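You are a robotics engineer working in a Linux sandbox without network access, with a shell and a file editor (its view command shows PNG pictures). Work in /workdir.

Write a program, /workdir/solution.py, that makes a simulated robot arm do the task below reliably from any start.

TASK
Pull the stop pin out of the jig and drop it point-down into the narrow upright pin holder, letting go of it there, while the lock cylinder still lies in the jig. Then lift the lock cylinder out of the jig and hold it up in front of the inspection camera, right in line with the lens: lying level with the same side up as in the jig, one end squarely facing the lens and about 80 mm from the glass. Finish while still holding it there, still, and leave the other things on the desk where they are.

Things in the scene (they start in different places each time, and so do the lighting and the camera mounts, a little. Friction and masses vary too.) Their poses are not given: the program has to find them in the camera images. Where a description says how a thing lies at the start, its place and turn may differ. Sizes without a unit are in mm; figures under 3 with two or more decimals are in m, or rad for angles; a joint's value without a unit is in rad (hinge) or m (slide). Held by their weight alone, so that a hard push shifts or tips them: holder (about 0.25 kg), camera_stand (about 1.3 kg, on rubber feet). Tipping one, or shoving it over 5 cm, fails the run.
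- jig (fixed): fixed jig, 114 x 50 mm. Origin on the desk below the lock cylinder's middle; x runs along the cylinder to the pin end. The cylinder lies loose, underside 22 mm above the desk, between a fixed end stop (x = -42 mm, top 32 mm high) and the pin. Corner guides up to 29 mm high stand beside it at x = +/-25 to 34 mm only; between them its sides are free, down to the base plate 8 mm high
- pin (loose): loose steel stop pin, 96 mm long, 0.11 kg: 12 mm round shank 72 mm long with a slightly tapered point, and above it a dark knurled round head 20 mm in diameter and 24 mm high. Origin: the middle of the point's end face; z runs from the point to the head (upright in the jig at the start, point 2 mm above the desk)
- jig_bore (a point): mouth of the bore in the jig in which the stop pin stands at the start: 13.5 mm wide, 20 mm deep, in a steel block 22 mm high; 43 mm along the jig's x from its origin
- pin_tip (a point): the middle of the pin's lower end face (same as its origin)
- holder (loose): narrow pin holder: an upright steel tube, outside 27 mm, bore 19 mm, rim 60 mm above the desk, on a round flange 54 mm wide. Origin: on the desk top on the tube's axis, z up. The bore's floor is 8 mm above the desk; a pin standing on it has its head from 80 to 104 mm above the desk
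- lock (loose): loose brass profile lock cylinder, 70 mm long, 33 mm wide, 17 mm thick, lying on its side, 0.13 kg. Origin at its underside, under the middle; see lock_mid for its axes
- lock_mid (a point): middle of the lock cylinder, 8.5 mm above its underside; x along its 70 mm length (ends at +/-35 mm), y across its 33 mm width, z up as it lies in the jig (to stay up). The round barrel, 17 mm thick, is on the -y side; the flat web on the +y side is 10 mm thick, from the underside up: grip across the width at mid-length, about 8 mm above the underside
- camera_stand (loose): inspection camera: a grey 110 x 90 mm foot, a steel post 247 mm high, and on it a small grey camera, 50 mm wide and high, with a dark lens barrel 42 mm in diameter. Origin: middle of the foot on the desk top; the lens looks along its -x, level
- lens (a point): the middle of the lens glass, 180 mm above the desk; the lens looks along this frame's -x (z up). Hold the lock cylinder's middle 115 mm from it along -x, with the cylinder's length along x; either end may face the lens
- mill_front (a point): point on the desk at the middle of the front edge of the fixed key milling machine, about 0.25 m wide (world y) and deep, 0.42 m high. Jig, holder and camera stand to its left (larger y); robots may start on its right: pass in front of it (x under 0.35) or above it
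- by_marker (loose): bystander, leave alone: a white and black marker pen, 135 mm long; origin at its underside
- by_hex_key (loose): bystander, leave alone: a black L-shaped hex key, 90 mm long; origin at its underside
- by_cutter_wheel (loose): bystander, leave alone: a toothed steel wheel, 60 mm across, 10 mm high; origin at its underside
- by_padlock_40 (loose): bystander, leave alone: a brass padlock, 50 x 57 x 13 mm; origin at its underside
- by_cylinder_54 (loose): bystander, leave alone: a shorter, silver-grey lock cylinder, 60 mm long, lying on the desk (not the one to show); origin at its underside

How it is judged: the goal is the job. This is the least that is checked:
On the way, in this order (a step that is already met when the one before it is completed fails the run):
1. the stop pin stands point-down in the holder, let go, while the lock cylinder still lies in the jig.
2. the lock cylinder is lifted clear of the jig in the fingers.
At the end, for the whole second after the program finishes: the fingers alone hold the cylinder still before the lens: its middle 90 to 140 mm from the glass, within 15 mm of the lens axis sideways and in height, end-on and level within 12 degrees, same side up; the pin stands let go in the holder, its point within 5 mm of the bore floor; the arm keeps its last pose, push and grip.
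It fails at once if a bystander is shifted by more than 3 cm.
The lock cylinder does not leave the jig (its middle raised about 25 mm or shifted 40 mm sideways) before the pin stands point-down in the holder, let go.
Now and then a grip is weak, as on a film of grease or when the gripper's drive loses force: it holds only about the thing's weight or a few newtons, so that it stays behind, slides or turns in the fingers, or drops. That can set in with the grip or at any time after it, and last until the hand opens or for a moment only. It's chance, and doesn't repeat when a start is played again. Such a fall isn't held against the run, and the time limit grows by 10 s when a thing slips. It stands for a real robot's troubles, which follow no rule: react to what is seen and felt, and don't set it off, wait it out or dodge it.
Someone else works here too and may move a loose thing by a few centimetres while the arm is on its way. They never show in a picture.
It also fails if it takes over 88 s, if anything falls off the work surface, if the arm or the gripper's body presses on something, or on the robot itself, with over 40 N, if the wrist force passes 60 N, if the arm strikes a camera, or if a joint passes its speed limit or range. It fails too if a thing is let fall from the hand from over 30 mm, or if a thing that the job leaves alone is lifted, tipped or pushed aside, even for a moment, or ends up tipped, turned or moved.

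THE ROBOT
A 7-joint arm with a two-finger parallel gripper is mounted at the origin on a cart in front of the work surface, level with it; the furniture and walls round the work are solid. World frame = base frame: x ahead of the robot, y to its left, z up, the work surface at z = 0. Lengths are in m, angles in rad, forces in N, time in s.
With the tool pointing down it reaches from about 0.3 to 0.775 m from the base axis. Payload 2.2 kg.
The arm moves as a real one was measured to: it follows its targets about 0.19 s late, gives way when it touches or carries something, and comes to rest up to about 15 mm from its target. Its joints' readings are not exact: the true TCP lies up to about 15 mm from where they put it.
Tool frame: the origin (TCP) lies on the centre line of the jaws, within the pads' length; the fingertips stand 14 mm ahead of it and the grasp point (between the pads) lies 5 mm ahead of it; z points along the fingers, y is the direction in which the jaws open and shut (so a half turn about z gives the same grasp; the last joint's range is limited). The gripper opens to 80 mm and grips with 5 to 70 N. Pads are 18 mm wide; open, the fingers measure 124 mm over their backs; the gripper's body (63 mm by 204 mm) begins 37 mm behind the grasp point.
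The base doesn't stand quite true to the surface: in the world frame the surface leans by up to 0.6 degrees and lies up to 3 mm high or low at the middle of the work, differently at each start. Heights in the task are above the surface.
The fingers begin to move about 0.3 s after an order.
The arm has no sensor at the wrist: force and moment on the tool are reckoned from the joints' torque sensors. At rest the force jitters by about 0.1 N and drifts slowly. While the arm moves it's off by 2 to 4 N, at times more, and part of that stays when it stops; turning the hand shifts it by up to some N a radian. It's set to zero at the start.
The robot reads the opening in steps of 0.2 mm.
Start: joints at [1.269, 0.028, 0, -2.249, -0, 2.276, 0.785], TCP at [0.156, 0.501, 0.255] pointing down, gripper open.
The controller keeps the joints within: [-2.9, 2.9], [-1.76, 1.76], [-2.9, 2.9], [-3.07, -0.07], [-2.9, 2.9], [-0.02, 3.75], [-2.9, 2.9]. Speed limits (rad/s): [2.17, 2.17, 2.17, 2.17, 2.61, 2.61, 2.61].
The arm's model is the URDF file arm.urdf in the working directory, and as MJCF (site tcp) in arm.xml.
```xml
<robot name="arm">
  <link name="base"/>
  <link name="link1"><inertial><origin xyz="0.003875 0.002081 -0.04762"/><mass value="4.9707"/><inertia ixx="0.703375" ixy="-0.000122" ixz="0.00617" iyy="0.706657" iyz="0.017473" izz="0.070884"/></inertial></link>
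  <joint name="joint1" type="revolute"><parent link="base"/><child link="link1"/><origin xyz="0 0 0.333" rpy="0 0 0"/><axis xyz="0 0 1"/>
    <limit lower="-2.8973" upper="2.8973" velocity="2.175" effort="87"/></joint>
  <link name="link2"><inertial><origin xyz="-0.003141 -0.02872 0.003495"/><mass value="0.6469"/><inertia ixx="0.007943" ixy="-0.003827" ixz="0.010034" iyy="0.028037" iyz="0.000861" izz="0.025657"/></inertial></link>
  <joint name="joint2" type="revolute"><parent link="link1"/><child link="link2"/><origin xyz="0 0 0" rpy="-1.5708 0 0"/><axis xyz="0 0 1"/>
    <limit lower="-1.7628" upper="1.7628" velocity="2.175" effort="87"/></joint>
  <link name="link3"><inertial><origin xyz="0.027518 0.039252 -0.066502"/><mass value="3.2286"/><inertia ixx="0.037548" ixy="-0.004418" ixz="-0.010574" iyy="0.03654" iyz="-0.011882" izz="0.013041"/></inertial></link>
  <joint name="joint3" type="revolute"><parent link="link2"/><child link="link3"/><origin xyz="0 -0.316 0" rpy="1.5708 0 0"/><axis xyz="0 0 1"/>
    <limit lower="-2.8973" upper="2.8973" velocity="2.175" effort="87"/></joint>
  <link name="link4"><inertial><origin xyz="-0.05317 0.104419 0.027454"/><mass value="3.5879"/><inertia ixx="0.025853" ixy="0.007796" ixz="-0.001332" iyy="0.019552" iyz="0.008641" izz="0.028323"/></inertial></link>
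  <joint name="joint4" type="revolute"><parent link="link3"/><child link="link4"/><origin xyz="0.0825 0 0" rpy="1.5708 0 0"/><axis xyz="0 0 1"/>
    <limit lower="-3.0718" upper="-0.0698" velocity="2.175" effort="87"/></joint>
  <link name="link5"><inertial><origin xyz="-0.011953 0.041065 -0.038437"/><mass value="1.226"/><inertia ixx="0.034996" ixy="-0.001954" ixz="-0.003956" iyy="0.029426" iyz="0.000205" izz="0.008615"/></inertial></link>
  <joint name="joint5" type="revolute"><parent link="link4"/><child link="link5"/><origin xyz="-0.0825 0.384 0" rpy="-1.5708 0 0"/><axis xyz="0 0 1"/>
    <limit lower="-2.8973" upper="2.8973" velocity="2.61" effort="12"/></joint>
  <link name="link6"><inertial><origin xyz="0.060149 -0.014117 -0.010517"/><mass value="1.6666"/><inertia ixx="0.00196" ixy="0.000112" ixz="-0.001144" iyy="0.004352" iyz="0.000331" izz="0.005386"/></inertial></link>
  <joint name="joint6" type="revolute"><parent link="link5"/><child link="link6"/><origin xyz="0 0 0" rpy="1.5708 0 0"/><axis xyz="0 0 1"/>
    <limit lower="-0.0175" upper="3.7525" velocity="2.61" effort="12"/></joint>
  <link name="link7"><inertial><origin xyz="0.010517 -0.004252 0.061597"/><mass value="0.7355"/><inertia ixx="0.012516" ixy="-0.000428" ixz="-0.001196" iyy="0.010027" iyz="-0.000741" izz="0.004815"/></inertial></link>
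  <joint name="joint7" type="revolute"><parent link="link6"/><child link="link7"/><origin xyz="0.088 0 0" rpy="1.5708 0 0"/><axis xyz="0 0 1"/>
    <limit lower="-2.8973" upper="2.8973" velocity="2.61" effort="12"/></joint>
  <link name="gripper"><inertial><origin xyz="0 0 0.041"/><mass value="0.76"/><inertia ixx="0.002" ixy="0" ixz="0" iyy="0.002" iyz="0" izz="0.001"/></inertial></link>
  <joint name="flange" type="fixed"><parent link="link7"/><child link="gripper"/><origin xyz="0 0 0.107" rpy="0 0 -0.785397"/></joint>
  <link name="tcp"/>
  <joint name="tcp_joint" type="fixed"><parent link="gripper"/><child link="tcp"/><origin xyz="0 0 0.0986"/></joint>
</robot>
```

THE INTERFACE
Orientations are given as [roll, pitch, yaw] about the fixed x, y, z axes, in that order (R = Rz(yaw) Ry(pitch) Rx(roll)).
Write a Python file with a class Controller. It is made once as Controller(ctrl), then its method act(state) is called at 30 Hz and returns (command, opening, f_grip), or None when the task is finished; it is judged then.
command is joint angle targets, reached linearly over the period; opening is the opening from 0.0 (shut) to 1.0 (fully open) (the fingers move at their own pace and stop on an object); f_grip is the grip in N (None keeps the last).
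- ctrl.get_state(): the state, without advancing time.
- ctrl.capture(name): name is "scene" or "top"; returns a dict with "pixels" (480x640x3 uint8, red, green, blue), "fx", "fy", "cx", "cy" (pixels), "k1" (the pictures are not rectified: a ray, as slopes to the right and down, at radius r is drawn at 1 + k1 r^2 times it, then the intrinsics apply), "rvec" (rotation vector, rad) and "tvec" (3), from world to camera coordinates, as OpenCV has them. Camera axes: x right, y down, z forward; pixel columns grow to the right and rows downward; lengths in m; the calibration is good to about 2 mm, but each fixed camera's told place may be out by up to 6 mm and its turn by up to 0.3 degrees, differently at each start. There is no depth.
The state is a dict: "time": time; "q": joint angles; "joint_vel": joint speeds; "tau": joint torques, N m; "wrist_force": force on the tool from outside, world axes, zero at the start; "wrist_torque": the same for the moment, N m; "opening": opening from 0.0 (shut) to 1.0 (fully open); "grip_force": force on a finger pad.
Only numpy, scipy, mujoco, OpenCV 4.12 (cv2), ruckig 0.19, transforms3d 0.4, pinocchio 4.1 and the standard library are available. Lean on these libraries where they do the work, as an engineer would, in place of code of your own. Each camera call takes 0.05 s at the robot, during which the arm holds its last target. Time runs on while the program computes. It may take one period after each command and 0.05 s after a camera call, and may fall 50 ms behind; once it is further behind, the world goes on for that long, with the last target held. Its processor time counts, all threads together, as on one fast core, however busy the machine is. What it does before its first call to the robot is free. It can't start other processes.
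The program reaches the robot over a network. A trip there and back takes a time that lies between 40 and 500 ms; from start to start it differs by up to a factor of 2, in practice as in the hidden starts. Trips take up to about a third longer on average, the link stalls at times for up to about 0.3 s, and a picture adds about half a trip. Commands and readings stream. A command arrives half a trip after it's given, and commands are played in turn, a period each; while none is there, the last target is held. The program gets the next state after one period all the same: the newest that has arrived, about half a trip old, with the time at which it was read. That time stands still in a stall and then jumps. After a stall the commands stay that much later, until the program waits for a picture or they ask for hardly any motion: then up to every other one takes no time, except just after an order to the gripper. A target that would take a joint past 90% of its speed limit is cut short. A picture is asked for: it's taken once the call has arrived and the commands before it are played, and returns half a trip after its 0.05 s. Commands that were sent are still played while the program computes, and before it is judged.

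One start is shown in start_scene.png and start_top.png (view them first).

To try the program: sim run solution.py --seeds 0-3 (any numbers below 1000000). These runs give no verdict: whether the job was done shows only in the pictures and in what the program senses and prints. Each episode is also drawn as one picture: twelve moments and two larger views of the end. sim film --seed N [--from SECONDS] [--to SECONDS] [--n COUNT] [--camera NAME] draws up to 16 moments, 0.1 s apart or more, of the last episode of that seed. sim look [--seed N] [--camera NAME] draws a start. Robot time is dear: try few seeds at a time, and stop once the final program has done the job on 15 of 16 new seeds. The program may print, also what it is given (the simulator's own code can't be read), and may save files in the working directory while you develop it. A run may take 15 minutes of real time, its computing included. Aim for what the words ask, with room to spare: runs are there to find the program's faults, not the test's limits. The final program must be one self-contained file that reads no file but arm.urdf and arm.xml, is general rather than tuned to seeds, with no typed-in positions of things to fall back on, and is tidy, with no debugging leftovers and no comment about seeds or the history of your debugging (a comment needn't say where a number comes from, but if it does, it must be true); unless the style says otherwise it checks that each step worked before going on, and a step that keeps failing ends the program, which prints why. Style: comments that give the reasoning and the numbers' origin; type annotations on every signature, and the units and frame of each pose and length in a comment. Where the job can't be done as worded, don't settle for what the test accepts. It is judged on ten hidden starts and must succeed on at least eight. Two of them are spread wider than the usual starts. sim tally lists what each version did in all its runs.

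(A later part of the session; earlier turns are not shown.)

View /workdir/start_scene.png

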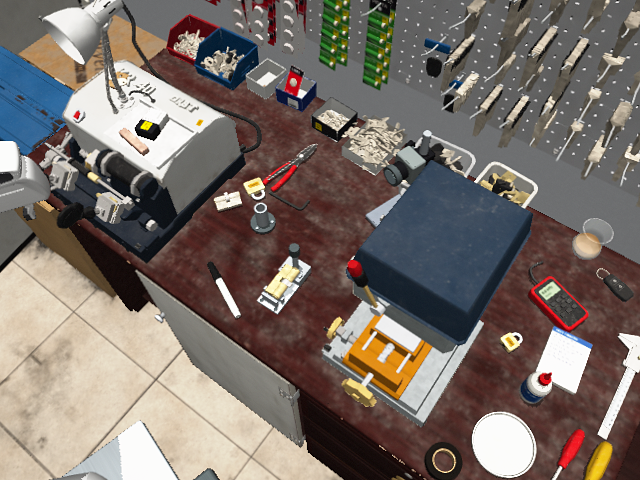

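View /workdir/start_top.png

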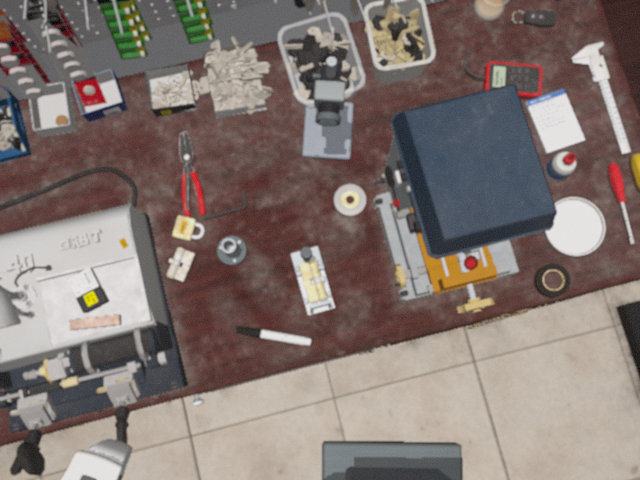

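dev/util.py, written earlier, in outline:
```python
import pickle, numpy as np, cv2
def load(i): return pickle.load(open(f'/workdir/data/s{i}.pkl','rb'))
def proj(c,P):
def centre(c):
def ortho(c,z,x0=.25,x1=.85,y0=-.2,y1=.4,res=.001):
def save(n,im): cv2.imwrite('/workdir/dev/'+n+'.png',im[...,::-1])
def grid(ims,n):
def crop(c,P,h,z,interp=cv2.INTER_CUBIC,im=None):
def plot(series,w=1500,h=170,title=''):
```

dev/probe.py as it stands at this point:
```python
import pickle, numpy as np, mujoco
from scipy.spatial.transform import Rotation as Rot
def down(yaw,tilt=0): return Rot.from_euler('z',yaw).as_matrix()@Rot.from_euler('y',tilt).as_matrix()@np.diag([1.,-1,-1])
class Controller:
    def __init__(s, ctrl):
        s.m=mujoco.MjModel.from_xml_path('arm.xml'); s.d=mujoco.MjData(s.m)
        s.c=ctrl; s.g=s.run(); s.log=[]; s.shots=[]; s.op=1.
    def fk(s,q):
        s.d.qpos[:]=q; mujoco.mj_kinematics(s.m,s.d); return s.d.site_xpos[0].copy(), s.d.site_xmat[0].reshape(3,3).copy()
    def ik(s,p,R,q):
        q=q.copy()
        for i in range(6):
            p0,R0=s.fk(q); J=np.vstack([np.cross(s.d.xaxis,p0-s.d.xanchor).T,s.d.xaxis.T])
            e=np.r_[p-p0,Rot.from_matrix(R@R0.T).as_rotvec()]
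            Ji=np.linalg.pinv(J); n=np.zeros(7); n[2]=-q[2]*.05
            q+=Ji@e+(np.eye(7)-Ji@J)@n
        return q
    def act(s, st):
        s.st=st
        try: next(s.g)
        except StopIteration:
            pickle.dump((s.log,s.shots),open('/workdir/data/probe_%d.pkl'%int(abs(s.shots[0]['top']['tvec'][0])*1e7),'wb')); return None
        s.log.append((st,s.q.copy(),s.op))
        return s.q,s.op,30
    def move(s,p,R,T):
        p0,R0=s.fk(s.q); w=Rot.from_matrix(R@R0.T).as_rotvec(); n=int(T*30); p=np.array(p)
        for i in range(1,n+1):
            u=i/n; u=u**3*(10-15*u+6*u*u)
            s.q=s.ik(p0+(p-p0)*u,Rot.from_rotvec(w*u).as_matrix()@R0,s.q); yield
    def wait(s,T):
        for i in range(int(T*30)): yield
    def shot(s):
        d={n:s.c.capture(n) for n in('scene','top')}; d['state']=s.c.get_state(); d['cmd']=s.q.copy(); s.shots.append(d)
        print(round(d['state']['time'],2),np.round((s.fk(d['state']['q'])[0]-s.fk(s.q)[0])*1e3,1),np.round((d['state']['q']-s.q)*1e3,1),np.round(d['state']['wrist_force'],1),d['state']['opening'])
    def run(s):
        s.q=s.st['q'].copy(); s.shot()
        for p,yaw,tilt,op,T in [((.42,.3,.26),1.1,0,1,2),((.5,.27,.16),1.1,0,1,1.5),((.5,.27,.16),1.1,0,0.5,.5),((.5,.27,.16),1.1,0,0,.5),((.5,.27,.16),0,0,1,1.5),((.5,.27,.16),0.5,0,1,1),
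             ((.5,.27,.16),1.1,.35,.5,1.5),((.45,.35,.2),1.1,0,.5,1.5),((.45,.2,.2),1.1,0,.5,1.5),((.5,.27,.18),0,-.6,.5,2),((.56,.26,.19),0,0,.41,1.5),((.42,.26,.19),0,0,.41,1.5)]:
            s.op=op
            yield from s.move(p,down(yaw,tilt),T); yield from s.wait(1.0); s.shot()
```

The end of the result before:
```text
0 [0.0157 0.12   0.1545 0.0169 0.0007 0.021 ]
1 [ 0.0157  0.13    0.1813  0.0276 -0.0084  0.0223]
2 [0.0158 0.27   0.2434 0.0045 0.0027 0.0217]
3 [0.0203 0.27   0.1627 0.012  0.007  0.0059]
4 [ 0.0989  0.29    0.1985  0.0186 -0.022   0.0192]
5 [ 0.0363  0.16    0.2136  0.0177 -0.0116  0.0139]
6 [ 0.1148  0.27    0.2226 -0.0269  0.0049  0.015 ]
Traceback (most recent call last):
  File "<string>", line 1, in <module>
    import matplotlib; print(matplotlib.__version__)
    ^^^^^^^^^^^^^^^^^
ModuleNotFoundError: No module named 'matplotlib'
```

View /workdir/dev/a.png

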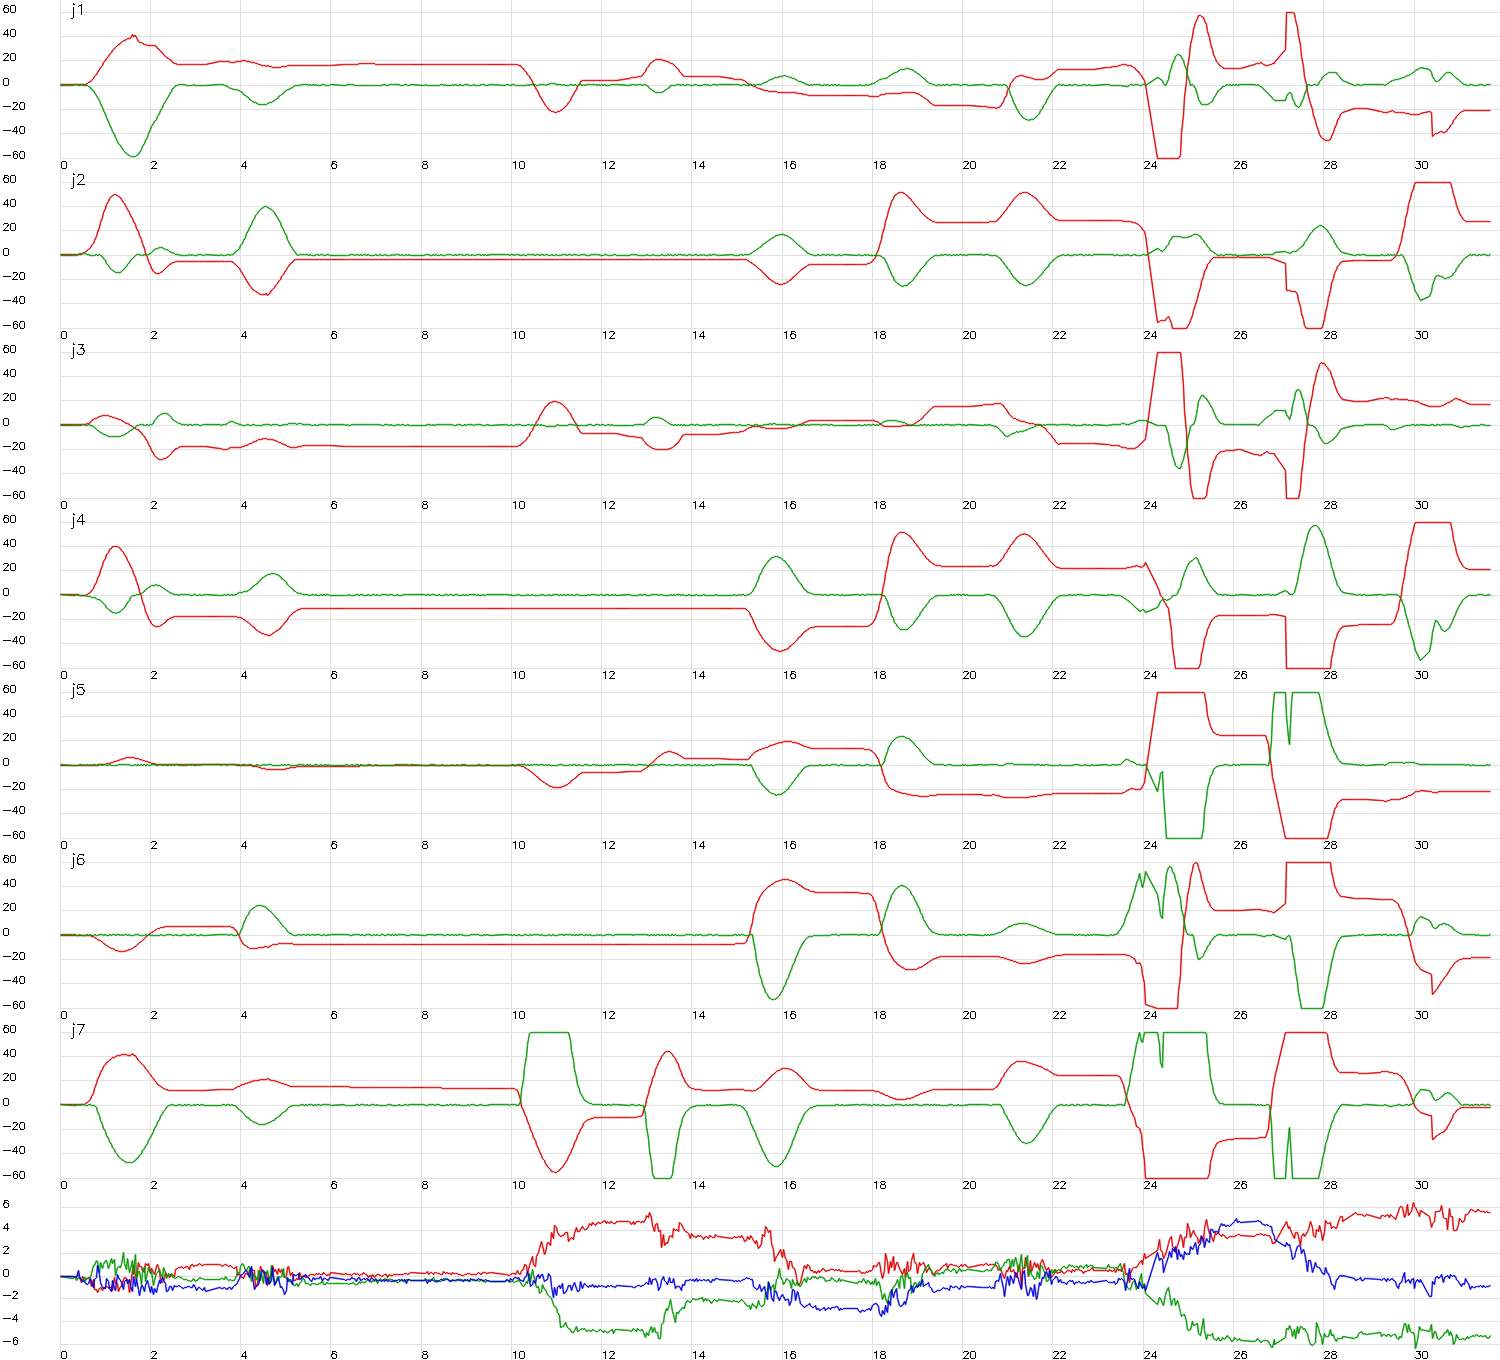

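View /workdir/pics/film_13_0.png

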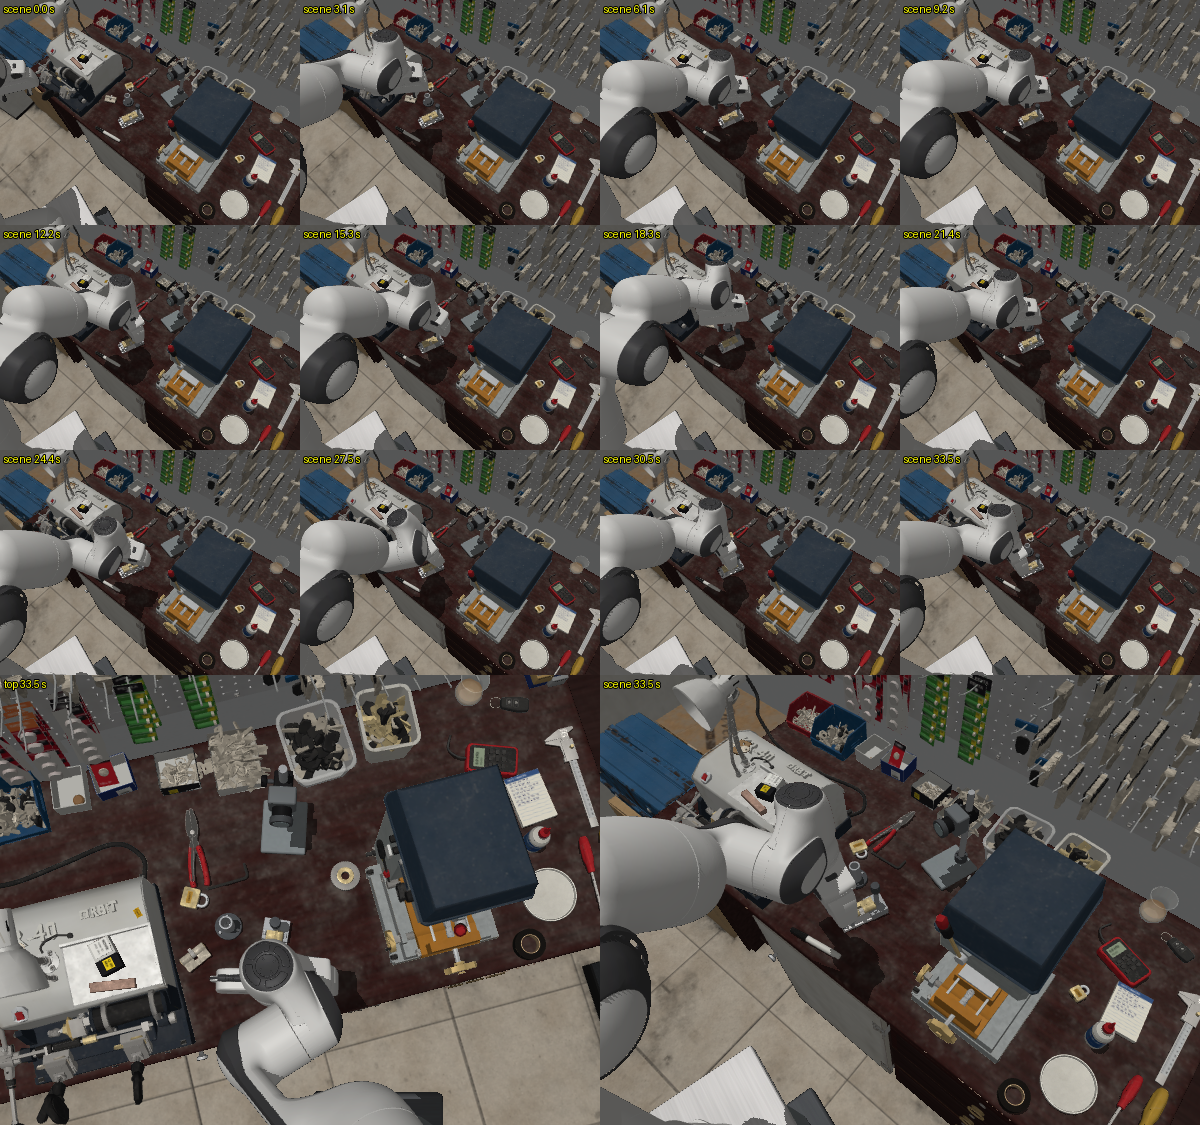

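```bash
cd /workdir/dev; cat > ident.py <<'E'
from util import *
import mujoco
from scipy.signal import savgol_filter as sg
np.set_printoptions(precision=2,suppress=True,linewidth=200)
m=mujoco.MjModel.from_xml_path('../arm.xml');d=mujoco.MjData(m)
log,S=pickle.load(open('../data/probe_2222156.pkl','rb'))
t=np.array([l[0]['time'] for l in log]);q=np.array([l[0]['q'] for l in log]);c=np.array([l[1] for l in log])
print([(round(a,2),round(b,3)) for a,b in zip(t,np.diff(t)) if abs(b-1/30)>.012][:60])
print(np.diff(t)[:40]*120)
k=t<23; t,q,c=t[k],q[k],c[k]
tt=np.arange(t[0],t[-1],1/30); Q=np.stack([np.interp(tt,t,q[:,j]) for j in range(7)],1)
V=sg(Q,7,3,1,1/30,axis=0);A=sg(Q,9,3,2,1/30,axis=0)
print('q noise',np.std(q[(t>8.5)&(t<9.5)],0)*1e3)
for dl in np.arange(0.04,.2,.02):
  C=np.stack([np.interp(tt-dl,t,c[:,j]) for j in range(7)],1); rows=[];y=[]
  for i in range(len(tt)):
    d.qpos[:]=Q[i];d.qvel[:]=V[i];mujoco.mj_forward(m,d);M=np.zeros(7);mujoco.mj_mulM(m,d,M,A[i])
    J=np.vstack([np.cross(d.xaxis,d.site_xpos[0]-d.xanchor).T,d.xaxis.T]);e=C[i]-Q[i];v=V[i]
    Jp=J[:3].T@J[:3];Jr=J[3:].T@J[3:]
    X=np.hstack([np.diag(e),(Jr@e)[:,None],-np.diag(v),-(Jp@v)[:,None],-(Jr@v)[:,None],-np.diag(np.sign(v)),np.eye(7),-M[:,None]])
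    for j in range(7):
      if abs(v[j])>.015: rows.append(X[j]);y.append(-(Jp@e)[j]*400)
  rows=np.array(rows);x=np.linalg.lstsq(rows,y)[0]
  print(round(dl,2),np.std(rows@x-y).round(3),'K',x[:8],'D',x[8:17],'f',x[17:24],'b',x[24:31],'M',x[31:])
E
python ident.py
```

```text
[(np.float64(0.0), np.float64(0.267)), (np.float64(0.27), np.float64(0.0)), (np.float64(0.27), np.float64(0.067)), (np.float64(3.23), np.float64(0.308)), (np.float64(6.0), np.float64(0.3)), (np.float64(7.77), np.float64(0.3)), (np.float64(9.43), np.float64(0.017)), (np.float64(9.45), np.float64(0.0)), (np.float64(9.45), np.float64(0.083)), (np.float64(9.53), np.float64(0.333)), (np.float64(12.33), np.float64(0.292)), (np.float64(14.6), np.float64(0.3)), (np.float64(16.4), np.float64(0.0)), (np.float64(16.4), np.float64(0.0)), (np.float64(16.4), np.float64(0.1)), (np.float64(17.37), np.float64(0.3)), (np.float64(20.13), np.float64(0.3)), (np.float64(22.9), np.float64(0.292)), (np.float64(23.79), np.float64(0.017)), (np.float64(23.81), np.float64(0.05)), (np.float64(24.06), np.float64(0.0)), (np.float64(24.06), np.float64(0.0)), (np.float64(24.06), np.float64(0.0)), (np.float64(24.06), np.float64(0.0)), (np.float64(24.06), np.float64(0.0)), (np.float64(24.06), np.float64(0.0)), (np.float64(24.06), np.float64(0.0)), (np.float64(24.06), np.float64(0.267)), (np.float64(26.16), np.float64(0.317)), (np.float64(26.91), np.float64(0.008)), (np.float64(26.92), np.float64(0.0)), (np.float64(26.92), np.float64(0.0)), (np.float64(26.92), np.float64(0.0)), (np.float64(26.92), np.float64(0.0)), (np.float64(26.92), np.float64(0.0)), (np.float64(26.92), np.float64(0.225)), (np.float64(28.41), np.float64(0.008)), (np.float64(28.42), np.float64(0.0)), (np.float64(28.42), np.float64(0.0)), (np.float64(28.42), np.float64(0.0)), (np.float64(28.42), np.float64(0.0)), (np.float64(28.42), np.float64(0.0)), (np.float64(28.42), np.float64(0.0)), (np.float64(28.42), np.float64(0.258)), (np.float64(28.94), np.float64(0.308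)), (np.float64(30.15), np.float64(0.0)), (np.float64(30.15), np.float64(0.0)), (np.float64(30.15), np.float64(0.0)), (np.float64(30.15), np.float64(0.0)), (np.float64(30.15), np.float64(0.0)), (np.float64(30.15), np.float64(0.2))]
[32.    0.    7.99  4.01  4.    4.    4.01  4.    4.    4.01  4.    4.    4.01  4.    4.    4.01  4.    4.    4.01  4.    4.    4.01  4.    4.    4.01  4.    4.    4.01  4.    4.    4.01  4.    4.
  3.    5.    3.    5.    4.    4.    4.01]
q noise [0.03 0.   0.03 0.   0.   0.   0.  ]
0.04 0.468 K [-48.52  32.79  15.52  -3.64   2.71  22.87   4.04  -0.84] D [-9.7   6.95 15.62 -0.83  0.38  4.29  1.04 92.21 -0.35] f [-0.17  1.15  0.14  0.47  0.15  0.57  0.07] b [-0.5   1.55  0.21 -0.98 -0.09 -0.02 -0.01] M [2.18]
0.06 0.425 K [-49.87  33.27  23.02  -3.13   4.38  28.25   4.5   -1.2 ] D [-8.94  6.9  16.16 -0.59  0.67  4.98  1.06 85.45 -0.39] f [-0.23  1.09  0.17  0.48  0.17  0.7   0.06] b [-0.52  1.56  0.11 -0.97 -0.09  0.03 -0.01] M [1.96]
0.08 0.388 K [-51.97  33.46  29.3   -2.57   7.03  35.65   5.03  -1.74] D [-8.33  6.7  16.48 -0.36  1.06  5.83  1.07 78.72 -0.46] f [-0.29  1.04  0.18  0.5   0.21  0.87  0.06] b [-0.53  1.57  0.03 -0.97 -0.11  0.11 -0.  ] M [1.74]
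0.1 0.352 K [-53.77  33.68  34.14  -1.8   11.55  45.9    5.52  -2.43] D [-7.63  6.47 16.26 -0.09  1.65  6.88  1.06 71.97 -0.54] f [-0.35  0.99  0.18  0.52  0.28  1.11  0.05] b [-0.54  1.58 -0.05 -0.97 -0.13  0.21  0.  ] M [1.54]
0.12 0.324 K [-55.82  34.01  37.36  -0.97  20.37  57.62   5.79  -3.64] D [-6.95  6.17 15.76  0.16  2.67  7.76  0.99 65.25 -0.69] f [-0.4   0.94  0.16  0.54  0.42  1.37  0.04] b [-0.54  1.58 -0.11 -0.96 -0.16  0.32  0.  ] M [1.35]
0.14 0.301 K [-57.52  33.71  38.61  -0.21  39.36  67.56   4.9   -5.85] D [-6.23  5.71 14.8   0.38  4.6   7.98  0.76 58.76 -0.95] f [-0.44  0.88  0.12  0.57  0.72  1.57 -0.01] b [-0.52  1.56 -0.16 -0.94 -0.23  0.43 -0.  ] M [1.17]
0.16 0.285 K [-58.73  32.95  36.78  -0.21  31.45  69.94   0.88  -9.88] D [-5.52  5.15 13.37  0.46  3.11  7.02  0.19 52.64 -1.38] f [-0.47  0.79  0.04  0.6   0.5   1.54 -0.11] b [-0.49  1.52 -0.18 -0.91 -0.21  0.46 -0.02] M [0.99]
0.18 0.277 K [-59.47  31.18  32.96  -1.72   4.3   64.06  -4.65 -14.08] D [-4.8   4.37 11.71  0.29  0.34  5.2  -0.39 46.76 -1.66] f [-0.49  0.69 -0.06  0.59 -0.07  1.32 -0.24] b [-0.45  1.46 -0.2  -0.88 -0.12  0.41 -0.05] M [0.84]
```

```bash
cd /workdir/dev; cat >> util.py <<'E'
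import mujoco
_m=mujoco.MjModel.from_xml_path('/workdir/arm.xml');_d=mujoco.MjData(_m)
def fk(q):
    _d.qpos[:]=q; mujoco.mj_kinematics(_m,_d); return _d.site_xpos[0].copy(), _d.site_xmat[0].reshape(3,3).copy()
np.set_printoptions(precision=2,suppress=True,linewidth=200)
def gam(im,g=.6): return (255*(im/255.)**g).astype(np.uint8)
E
python -c "
from util import *
log,S=pickle.load(open('../data/probe_2222156.pkl','rb'))
L=[]
for i in (2,3,4,7):
    p,R=fk(S[i]['state']['q']); L.append(gam(crop(S[i]['scene'],p,40,5)))
for c in ('scene','top'):
  for i in (2,7,9,11):
    p,R=fk(S[i]['state']['q']); L.append(crop(S[i][c],p-R[:,2]*.285,50,4))
save('a',grid(L,4))
d=load(0)
A=cv2.resize(gam(d['scene']['pixels'][140:440,300:560],.8),None,fx=3,fy=3,interpolation=cv2.INTER_CUBIC)
B=cv2.resize(gam(d['top']['pixels'][50:350,330:590],.8),None,fx=3,fy=3,interpolation=cv2.INTER_CUBIC)
save('b',np.hstack([A,B]))
"
```

View /workdir/dev/a.png

View /workdir/dev/b.png

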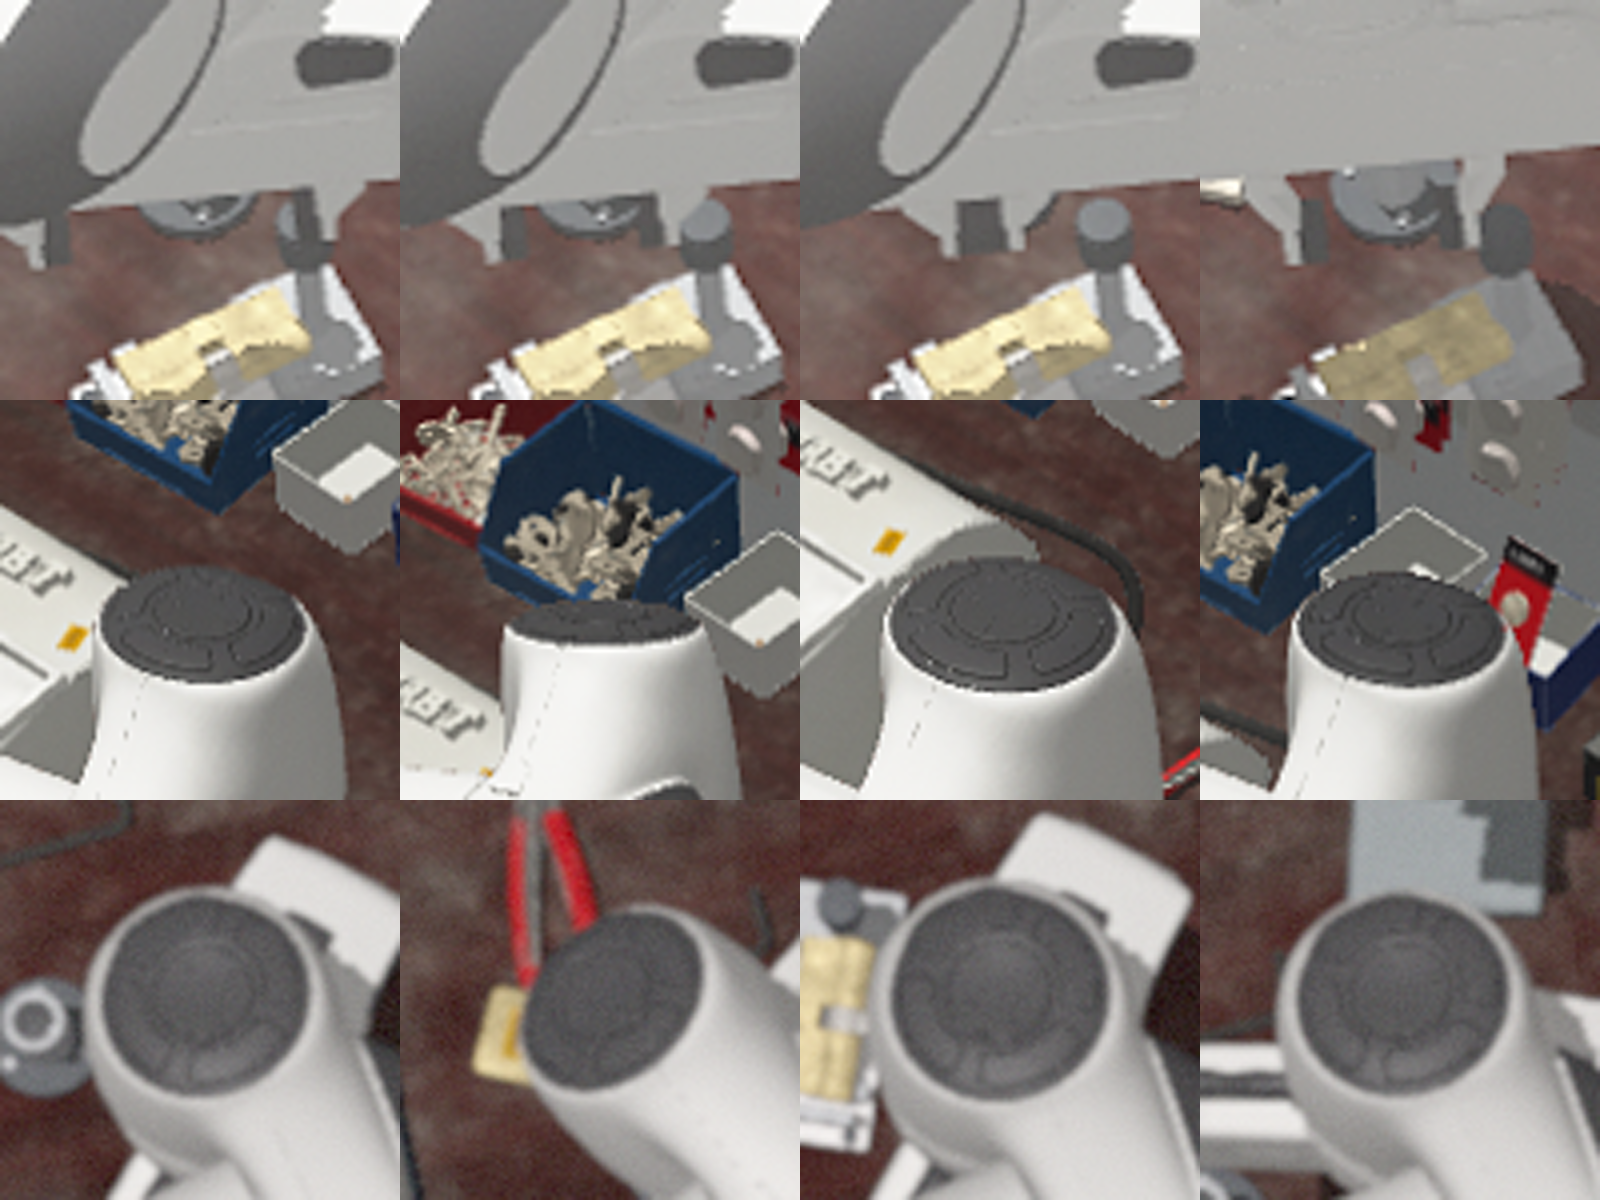

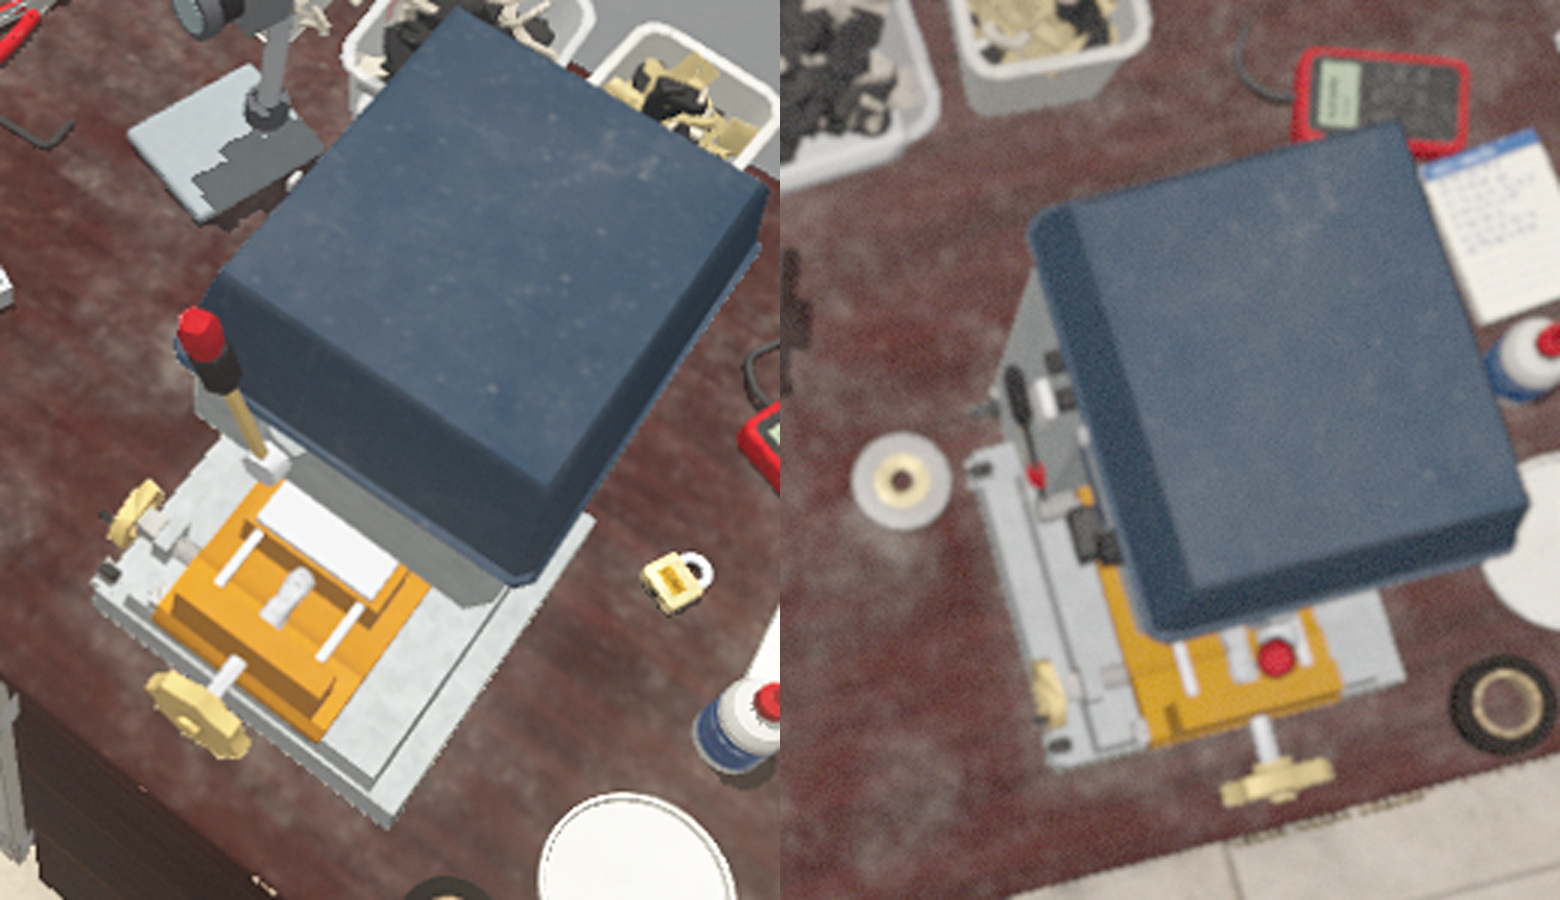

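```bash
cd /workdir/dev; cat >> util.py <<'E'
def ray(c,uv):
    s=(np.array(uv,float)-[c['cx'],c['cy']])/[c['fx'],c['fy']]; u=s.copy()
    for _ in range(5): u=s/(1+c['k1']*u@u)
    r=cv2.Rodrigues(np.array(c['rvec']))[0].T@np.r_[u,1]; return r/np.linalg.norm(r)
def atz(c,uv,z):
    o,r=centre(c),ray(c,uv); return o+r*(z-o[2])/r[2]
def tri(d,us,ut):
    A=0;b=0
    for c,u in((d['scene'],us),(d['top'],ut)):
        r=ray(c,u);P=np.eye(3)-np.outer(r,r);A=A+P;b=b+P@centre(c)
    x=np.linalg.solve(A,b); return np.r_[x*1e3,np.linalg.norm(proj(d['scene'],x)-us)]
E
python -c "
from util import *
d=load(0)
S=lambda u,v:(300+(u+.5)/3-.5,140+(v+.5)/3-.5); T=lambda u,v:(330+(u-780+.5)/3-.5,50+(v+.5)/3-.5)
for n,a,b in [('top FL',(226,268),(1192,588)),('top FR',(546,485),(1520,497)),('top BL',(456,10),(1072,207)),('top BR',(766,184),(1398,120)),('low FL',(180,355),(1160,640)),('low FR',(520,585),(1515,548)),('knob',(200,325),(1276,657)),('wheel',(137,512),(1047,692)),('wheelF',(198,715),(1277,782)),('baseFL',(93,585),(1050,765)),('baseFR',(388,805),(1403,678)),('orangeFL',(155,610),(1145,730))]: print(n,tri(d,S(*a),T(*b)))
for z in (0.02,.1,.2,.3,.35): print(z,[ (atz(d['top'],T(*u),z)*1e3).round()[:2] for u in [(968,455),(1015,372),(1035,478),(1030,230),(1070,520),(970,412)]])
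print('dup',tri(d,(146,262),(186,386)),tri(d,(243,165),(148,215)),tri(d,(232,118),(135,208)),tri(d,(165,180),(160,315)))
for z in (0,.05,.1,.15,.2): print(z,[ (atz(d['top'],u,z)*1e3).round()[:2] for u in [(186,386),(146,212),(168,325),(122,420),(140,390)]])
print('edge',[ (atz(d['top'],u,0)*1e3).round()[:2] for u in [(190,397),(450,333),(240,112),(330,104),(180,114)]])
print('desk-ish')
for i,s,o in [(0,(.76,.255,.12),0),(6,(.72,.25,.12),560),(9,(.69,.25,.12),1120)]:
    d=load(i)
    f=lambda c,u,v:np.round(proj(d[c],np.array(s)))-70+(np.array([u-o,v%560])+.5)/4-.5
    pts={0:[((341,76),(279,682)),((106,413),(184,1043)),((207,528),(377,1052)),((187,252),(273,922)),((215,160),(217,835)),((283,222),(338,838)),((267,128),(220,757)),((332,187),(340,760)),((282,122),(200,735))],
     6:[((905,80),(842,691)),((682,403),(753,1034)),((780,514),(945,1043)),((753,252),(836,921)),((782,158),(782,838)),((846,221),(900,843)),((835,127),(785,762)),((898,187),(903,766)),((845,118),(765,738))],
     9:[((1450,70),(1378,679)),((1234,428),(1327,1035)),((1358,528),(1514,1010)),((1316,270),(1405,908)),((1330,168),(1340,833)),((1409,222),(1453,820)),((1375,130),(1331,755)),((1455,181),(1446,742)),((1378,118),(1300,740))]}[i]
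    P=np.array([tri(d,f('scene',*a),f('top',*b)) for a,b in pts])
    y=P[1,:2]-P[2,:2];y/=np.linalg.norm(y);x=np.array([y[1],-y[0]]);O=(P[1,:2]+P[2,:2])/2+55*x
    P[:,:2]=(P[:,:2]-O)@np.array([x,y]).T; print(P.T.round(1))
log,S=pickle.load(open('../data/probe_2222156.pkl','rb'))
for i,o,a,b in [(2,0,(203,625),(206,995)),(7,400,(604,622),(613,1000)),(9,800,(1002,625),(1000,993)),(11,1200,(1400,630),(1403,994))]:
    d=S[i];p,R=fk(d['state']['q']);s=p-R[:,2]*.285
    f=lambda c,u,v:np.round(proj(d[c],np.array(s)))-50+(np.array([u-o,v%400])+.5)/4-.5
    print(R.T@(tri(d,f('scene',*a),f('top',*b))[:3]-p*1e3))
"
```

```text
top FL [523.4   24.46 372.42   0.32]
top FR [ 566.05 -126.25  364.37    1.52]
top BL [706.64  73.89 359.84   0.92]
top BR [749.85 -80.65 357.64   0.95]
low FL [507.57  28.82 306.14   1.39]
low FR [ 553.52 -142.11  305.43    1.01]
knob [486.01  -4.09 406.28   1.69]
wheel [509.96  54.52  67.55   1.5 ]
wheelF [455.17 -67.38 107.86   1.69]
baseFL [472.12  47.78  21.33   1.21]
baseFR [ 521.5  -156.74   43.92    1.88]
orangeFL [484.57  -0.06  69.94   3.56]
0.02 [array([664.,  93.]), array([716.,  64.]), array([649.,  53.]), array([807.,  53.]), array([623.,  32.]), array([691.,  92.])]
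0.1 [array([646., 100.]), array([695.,  73.]), array([632.,  62.]), array([781.,  63.]), array([608.,  42.]), array([671.,  99.])]
0.2 [array([624., 109.]), array([669.,  84.]), array([611.,  74.]), array([748.,  74.]), array([588.,  56.]), array([647., 108.])]
0.3 [array([601., 118.]), array([643.,  95.]), array([590.,  86.]), array([716.,  86.]), array([569.,  69.]), array([623., 117.])]
0.35 [array([590., 123.]), array([630., 100.]), array([579.,  92.]), array([700.,  92.]), array([559.,  76.]), array([611., 122.])]
dup [ 299.17  491.64 -152.47   13.  ] [ 633.08  582.22 -139.74   14.42] [613.39 558.76  63.08  12.6 ] [420.63 507.14  54.01  15.64]
0 [array([331., 464.]), array([647., 549.]), array([438., 500.]), array([272., 574.]), array([324., 545.])]
0.05 [array([331., 455.]), array([637., 537.]), array([435., 490.]), array([275., 562.]), array([325., 534.])]
0.1 [array([332., 447.]), array([626., 526.]), array([432., 481.]), array([278., 549.]), array([326., 522.])]
0.15 [array([333., 438.]), array([616., 514.]), array([429., 471.]), array([281., 537.]), array([327., 511.])]
0.2 [array([333., 430.]), array([605., 502.]), array([426., 461.]), array([283., 524.]), array([328., 499.])]
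edge [array([311., 456.]), array([425.,  -9.]), array([841., 379.]), array([857., 208.]), array([837., 492.])]
desk-ish
[[ 34.8 -55.  -55.  -44.3 -14.  -13.6  17.4  16.6  32.8]
 [ -0.9  44.9 -44.9  -0.6  22.7 -26.6  23.6 -25.2  32.7]
 [249.6  10.4  13.  182.6 203.6 207.5 205.1 210.9 190.9]
 [  1.1   1.2   1.    1.5   1.    0.7   1.5   1.5   0.6]]
[[ 34.7 -55.  -55.  -43.5 -14.6 -14.4  17.1  16.6  30.9]
 [  3.5  45.1 -45.1   1.1  24.4 -23.9  26.8 -21.7  37.1]
 [257.   14.3  30.6 193.  214.6 221.7 212.7 221.7 199. ]
 [  0.1   0.2   0.    0.5   0.5   0.5   0.1   0.2   0.2]]
[[ 37.2 -55.  -55.  -41.1 -11.8 -12.4  20.4  18.9  33.7]
 [  2.4  43.9 -43.9   2.4  24.8 -21.9  25.7 -22.1  37.4]
 [245.5  10.   16.7 176.8 202.  206.9 200.3 207.9 186.4]
 [  2.4   2.    2.1   3.    2.3   1.9   3.3   2.8   2.5]]
[   1.45    1.35 -273.34]
[   1.11    1.08 -276.69]
[   1.61    1.06 -273.6 ]
[   2.11   -0.84 -272.76]
```

```bash
cd /workdir/dev; cat > ident.py <<'E'
from util import *
import sys
from scipy.signal import savgol_filter as sg
m=mujoco.MjModel.from_xml_path('../arm.xml');d=mujoco.MjData(m)
log,S=pickle.load(open(sys.argv[1],'rb'))[:2]
t=np.array([l[0]['time'] for l in log]);q=np.array([l[0]['q'] for l in log]);c=np.array([l[1] for l in log])
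k=t<float(sys.argv[2]); t,q,c=t[k],q[k],c[k]
tt=np.arange(t[0],t[-1],1/30); Q=np.stack([np.interp(tt,t,q[:,j]) for j in range(7)],1)
V=sg(Q,7,3,1,1/30,axis=0);A=sg(Q,9,3,2,1/30,axis=0)
Kq=np.array([40,30,50,25,35,25,10.]);Dq=np.array([4,6,5,5,3,2,1.])
for dl in np.arange(0.04,.2,.02):
  C=np.stack([np.interp(tt-dl,t,c[:,j]) for j in range(7)],1); rows=[];y=[];js=[]
  for i in range(len(tt)):
    d.qpos[:]=Q[i];d.qvel[:]=V[i];mujoco.mj_forward(m,d);M=np.zeros(7);mujoco.mj_mulM(m,d,M,A[i])
    J=np.vstack([np.cross(d.xaxis,d.site_xpos[0]-d.xanchor).T,d.xaxis.T]);e=C[i]-Q[i];v=V[i]
    Jf=np.cross(d.xaxis,d.xpos[-1]-d.xanchor).T; Jf=Jf.T@Jf
    Jp=J[:3].T@J[:3];Jr=J[3:].T@J[3:]
    X=np.column_stack([Jp@e,Jf@e,Jr@e,-Jp@v,-Jf@v,-Jr@v,-Dq*v,-M,-np.diag(np.sign(v)),np.eye(7)])
    for j in range(7):
      if abs(v[j])>.015: rows.append(X[j]);y.append(-(Kq*e)[j]);js.append(j)
  rows=np.array(rows);x=np.linalg.lstsq(rows,y)[0];r=rows@x-y
  print(round(dl,2),r.std().round(3),'K',x[:3],'D',x[3:7],'M',x[7:8],'f',x[8:15],'b',x[15:])
E
python ident.py ../data/probe_2222156.pkl 23
```

```text
0.04 0.38 K [ 3.45  0.89 -5.3 ] D [ 4.06 -1.72 -0.85  1.73] M [0.64] f [0.65 0.14 0.07 0.37 0.79 0.96 0.19] b [ 0.41  0.32 -0.3   0.06 -0.2   0.39  0.  ]
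0.06 0.345 K [ 1.86  2.99 -4.78] D [ 2.53 -0.76 -0.69  1.64] M [0.55] f [0.62 0.16 0.15 0.37 0.77 0.91 0.18] b [ 0.38  0.33 -0.28  0.06 -0.2   0.37  0.01]
0.08 0.313 K [ 0.66  2.28 -4.01] D [ 0.99 -0.27 -0.5   1.53] M [0.46] f [0.59 0.19 0.22 0.37 0.75 0.87 0.17] b [ 0.36  0.33 -0.27  0.06 -0.19  0.35  0.01]
0.1 0.283 K [-4.08  5.64 -2.74] D [-1.54  1.32 -0.23  1.43] M [0.38] f [0.57 0.23 0.3  0.37 0.73 0.84 0.17] b [ 0.33  0.34 -0.26  0.06 -0.19  0.34  0.02]
0.12 0.255 K [-8.36  5.17 -0.98] D [-4.11  2.44  0.09  1.31] M [0.3] f [0.54 0.27 0.36 0.36 0.72 0.81 0.17] b [ 0.3   0.34 -0.25  0.06 -0.18  0.32  0.03]
0.14 0.23 K [-14.25   4.24   1.35] D [-7.09  3.79  0.43  1.19] M [0.22] f [0.51 0.31 0.42 0.35 0.72 0.8  0.18] b [ 0.26  0.34 -0.25  0.06 -0.17  0.3   0.05]
0.16 0.207 K [-17.4   -0.9    3.14] D [-9.17  4.31  0.6   1.07] M [0.15] f [0.49 0.35 0.48 0.34 0.71 0.77 0.18] b [ 0.23  0.33 -0.24  0.06 -0.16  0.29  0.06]
0.18 0.19 K [ -9.09 -22.13   3.09] D [-8.48  1.93  0.47  0.95] M [0.07] f [0.47 0.36 0.52 0.34 0.68 0.72 0.16] b [ 0.22  0.29 -0.21  0.09 -0.16  0.28  0.06]
```

```bash
cd /workdir; python - <<'E'
s=open('dev/probe.py').read()
s=s[:s.index("        for p,yaw,tilt,op,T in")]+'''        s.op=.6
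        for p,yaw,tilt,T in [((.40,.3,.24),1.2,0,2),((.45,.36,.14),1.25,0,1.2),((.52,.27,.14),1.3,0,1.2),((.50,.2,.28),1.1,0,1.2),((.45,.27,.2),1.1,.25,1.2),((.47,.3,.2),.2,-.4,1.6),((.47,.17,.14),1.3,0,1.6),((.47,.16,.05),1.3,0,1.2)]:
            yield from s.move(p,down(yaw,tilt),T); yield from s.wait(.7); s.shot()
        p=np.array(p); f0=s.st['wrist_force'][2]
        while s.st['wrist_force'][2]-f0<8 and p[2]>-.02:
            p[2]-=.0005; s.q=s.ik(p,down(yaw),s.q); yield
        yield from s.wait(.6); s.shot()
        yield from s.move((.47,.16,.06),down(yaw),1)
        p=np.array((.47,.16,.06))
        for d in [(-.012,0,0),(0,.012,0),(0.012,0,0),(0,-.012,0),(0,0,-.012),(0,0,.012)]:
            p=p+d; yield from s.move(p,down(yaw),.5); yield from s.wait(.3)
'''
s=s.replace("probe_%d","cal_%d")
open('dev/probe2.py','w').write(s)
E
sim run dev/probe2.py --seeds 4; sim run dev/probe2.py --seeds 8;  sim run dev/probe2.py --seeds 6
```

```text
seed 4: ran (29.46 s)
  peaks (forces smoothed over 0.04 s; joint_speed as a share of its limit): {'wrist_N': 9.93, 'joint_speed': 0.83}
  printed:
    0.23 [ 0. -0. -0.] [-0. -0. -0. -0. -0. -0.  0.] [ 0.2 -0.   0.1] 0.9993167701863354
    3.17 [-5.1 -4.1 -3. ] [ 17.   -6.4 -17.7 -13.    0.3  -8.9  12.9] [-0.1  1.6  0.6] 0.6007453416149068
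    5.3 [-2.5 -6.3 -2.6] [ -4.1  -4.   -1.8 -11.    1.1  -8.   11.2] [1.1 1.  0.1] 0.6007453416149068
    7.45 [-3.7 -4.1 -2.4] [  3.7  -6.2  -6.3 -17.   -3.4   6.5  15.4] [ 1.8 -0.1  0.5] 0.6007453416149068
    9.59 [ 5.1  0.9 -6.3] [  7.5  20.   -9.3   6.6  -0.2  18.1 -12.2] [0.8 0.4 0.5] 0.6007453416149068
    11.74 [-2.4  0.4 -5.4] [-14.   -2.9  11.  -21.4  16.9  33.1 -15.7] [0.6 2.3 1.1] 0.6007453416149068
    14.29 [ 1.7  0.5 -8.7] [ 10.3  24.9  -5.9  17.7  23.4 -19.8 -22.5] [ 0.8  4.1 -1.5] 0.6007453416149068
    16.85 [-3.6  1.4 -3.4] [ -1.6  -1.7   5.9 -19.5   9.   30.7  12.9] [ 0.1  0.3 -0.2] 0.6007453416149068
    18.99 [-5.6  1.4 -1.7] [  2.9  -2.1   3.2  -6.2   7.3 -10.3  14.6] [ 1.5 -0.7  0.3] 0.6007453416149068
    22.3 [-6.4  1.1 10.3] [  3.6 -37.    2.6 -19.2   8.1 -32.4  14. ] [-5.2 -0.3  9.8] 0.5988198757763975
seed 4 drawn, picture: /workdir/pics/film_14_4.png
1 run
seed 8: ran (29.71 s)
  peaks (forces smoothed over 0.04 s; joint_speed as a share of its limit): {'wrist_N': 7.62, 'joint_speed': 0.83}; upsets: ['holder was moved 16 mm at 4.0 s']
  printed:
    0.26 [ 0. -0. -0.] [-0.  0.  0. -0. -0. -0.  0.] [0.  0.1 0.2] 0.9993167701863354
    3.26 [-5.1 -4.2 -3. ] [ 17.1  -6.5 -17.9 -13.    0.3  -8.9  12.8] [-0.1  0.2  0.1] 0.6007453416149068
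    5.43 [-1.9 -5.9 -3.5] [-4.3 -0.8 -1.8 -9.2  1.1 -5.1 11.1] [-0.4  1.3  0.2] 0.6007453416149068
    7.61 [-3.5 -4.  -2.5] [  3.8  -6.1  -6.4 -17.7  -3.4   9.3  15.4] [ 0.7  0.8 -0.6] 0.6007453416149068
    9.79 [ 4.9  0.8 -6.2] [  7.4  19.6  -9.3   6.3  -0.2  17.8 -12.3] [ 0.3  1.5 -0.4] 0.6007453416149068
    11.99 [-2.4  0.4 -5.4] [-14.   -3.   11.  -21.5  17.   33.1 -15.7] [-0.4  2.  -0.6] 0.6007453416149068
    14.57 [ 1.7  0.5 -8.7] [ 10.3  24.9  -5.9  17.7  23.3 -19.8 -22.6] [-2.   6.3 -2.8] 0.6007453416149068
    17.16 [-3.6  1.4 -3.4] [ -1.6  -1.7   5.9 -19.5   9.1  30.7  12.9] [0.1 1.7 0.3] 0.6007453416149068
    19.36 [-5.6  1.4 -1.7] [  2.8  -1.8   3.2  -6.    7.4 -10.1  14.5] [-0.4  0.9 -0.5] 0.6007453416149068
    22.53 [-6.3  1.1  4.3] [  3.6 -20.    2.6 -13.8   8.1 -20.9  14. ] [-3.8 -0.7  6.3] 0.5988198757763975
seed 8 drawn, picture: /workdir/pics/film_15_8.png
1 run
seed 6: ran (30.72 s)
  peaks (forces smoothed over 0.04 s; joint_speed as a share of its limit): {'wrist_N': 14.06, 'joint_speed': 0.83}
  printed:
    0.28 [ 0. -0. -0.] [-0.  0. -0. -0. -0. -0.  0.] [-0.1 -0.1  0. ] 0.9993167701863354
    3.29 [-5.1 -4.1 -3. ] [ 16.9  -6.5 -17.6 -13.    0.3  -8.9  12.8] [ 0.8 -0.4  0.2] 0.6007453416149068
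    5.54 [-1.9 -5.9 -3.5] [-4.3 -0.8 -1.8 -9.2  1.1 -5.1 11.1] [-1.8 -0.4 -0.2] 0.6007453416149068
    7.77 [-3.5 -4.  -2.5] [  3.7  -6.1  -6.3 -17.7  -3.4   9.3  15.4] [-0.8  0.6  0.7] 0.6007453416149068
    10.0 [ 4.9  0.8 -6.2] [  7.4  19.6  -9.3   6.3  -0.2  17.8 -12.3] [ 0.8 -1.9 -0.3] 0.6007453416149068
    12.22 [-2.4  0.4 -5.4] [-14.   -2.9  11.  -21.5  17.   33.1 -15.7] [-0.3 -1.2 -0.2] 0.6007453416149068
    14.88 [ 1.7  0.5 -8.7] [ 10.3  24.9  -5.9  17.7  23.3 -19.8 -22.6] [ 2.  -2.8  1.7] 0.6007453416149068
    17.57 [-3.6  1.4 -3.4] [ -1.6  -1.7   5.9 -19.5   9.   30.7  12.9] [ 0.1 -0.2  0. ] 0.6007453416149068
    19.8 [-5.6  1.4 -1.7] [  2.9  -2.1   3.2  -6.2   7.4 -10.3  14.5] [0.  0.6 0.4] 0.6007453416149068
    23.52 [-6.4  1.1 14.5] [  3.6 -49.2   2.6 -24.1   8.1 -38.7  14. ] [-7.9 -0.8 12.9] 0.5988198757763975
seed 6 drawn, picture: /workdir/pics/film_16_6.png
1 run
```

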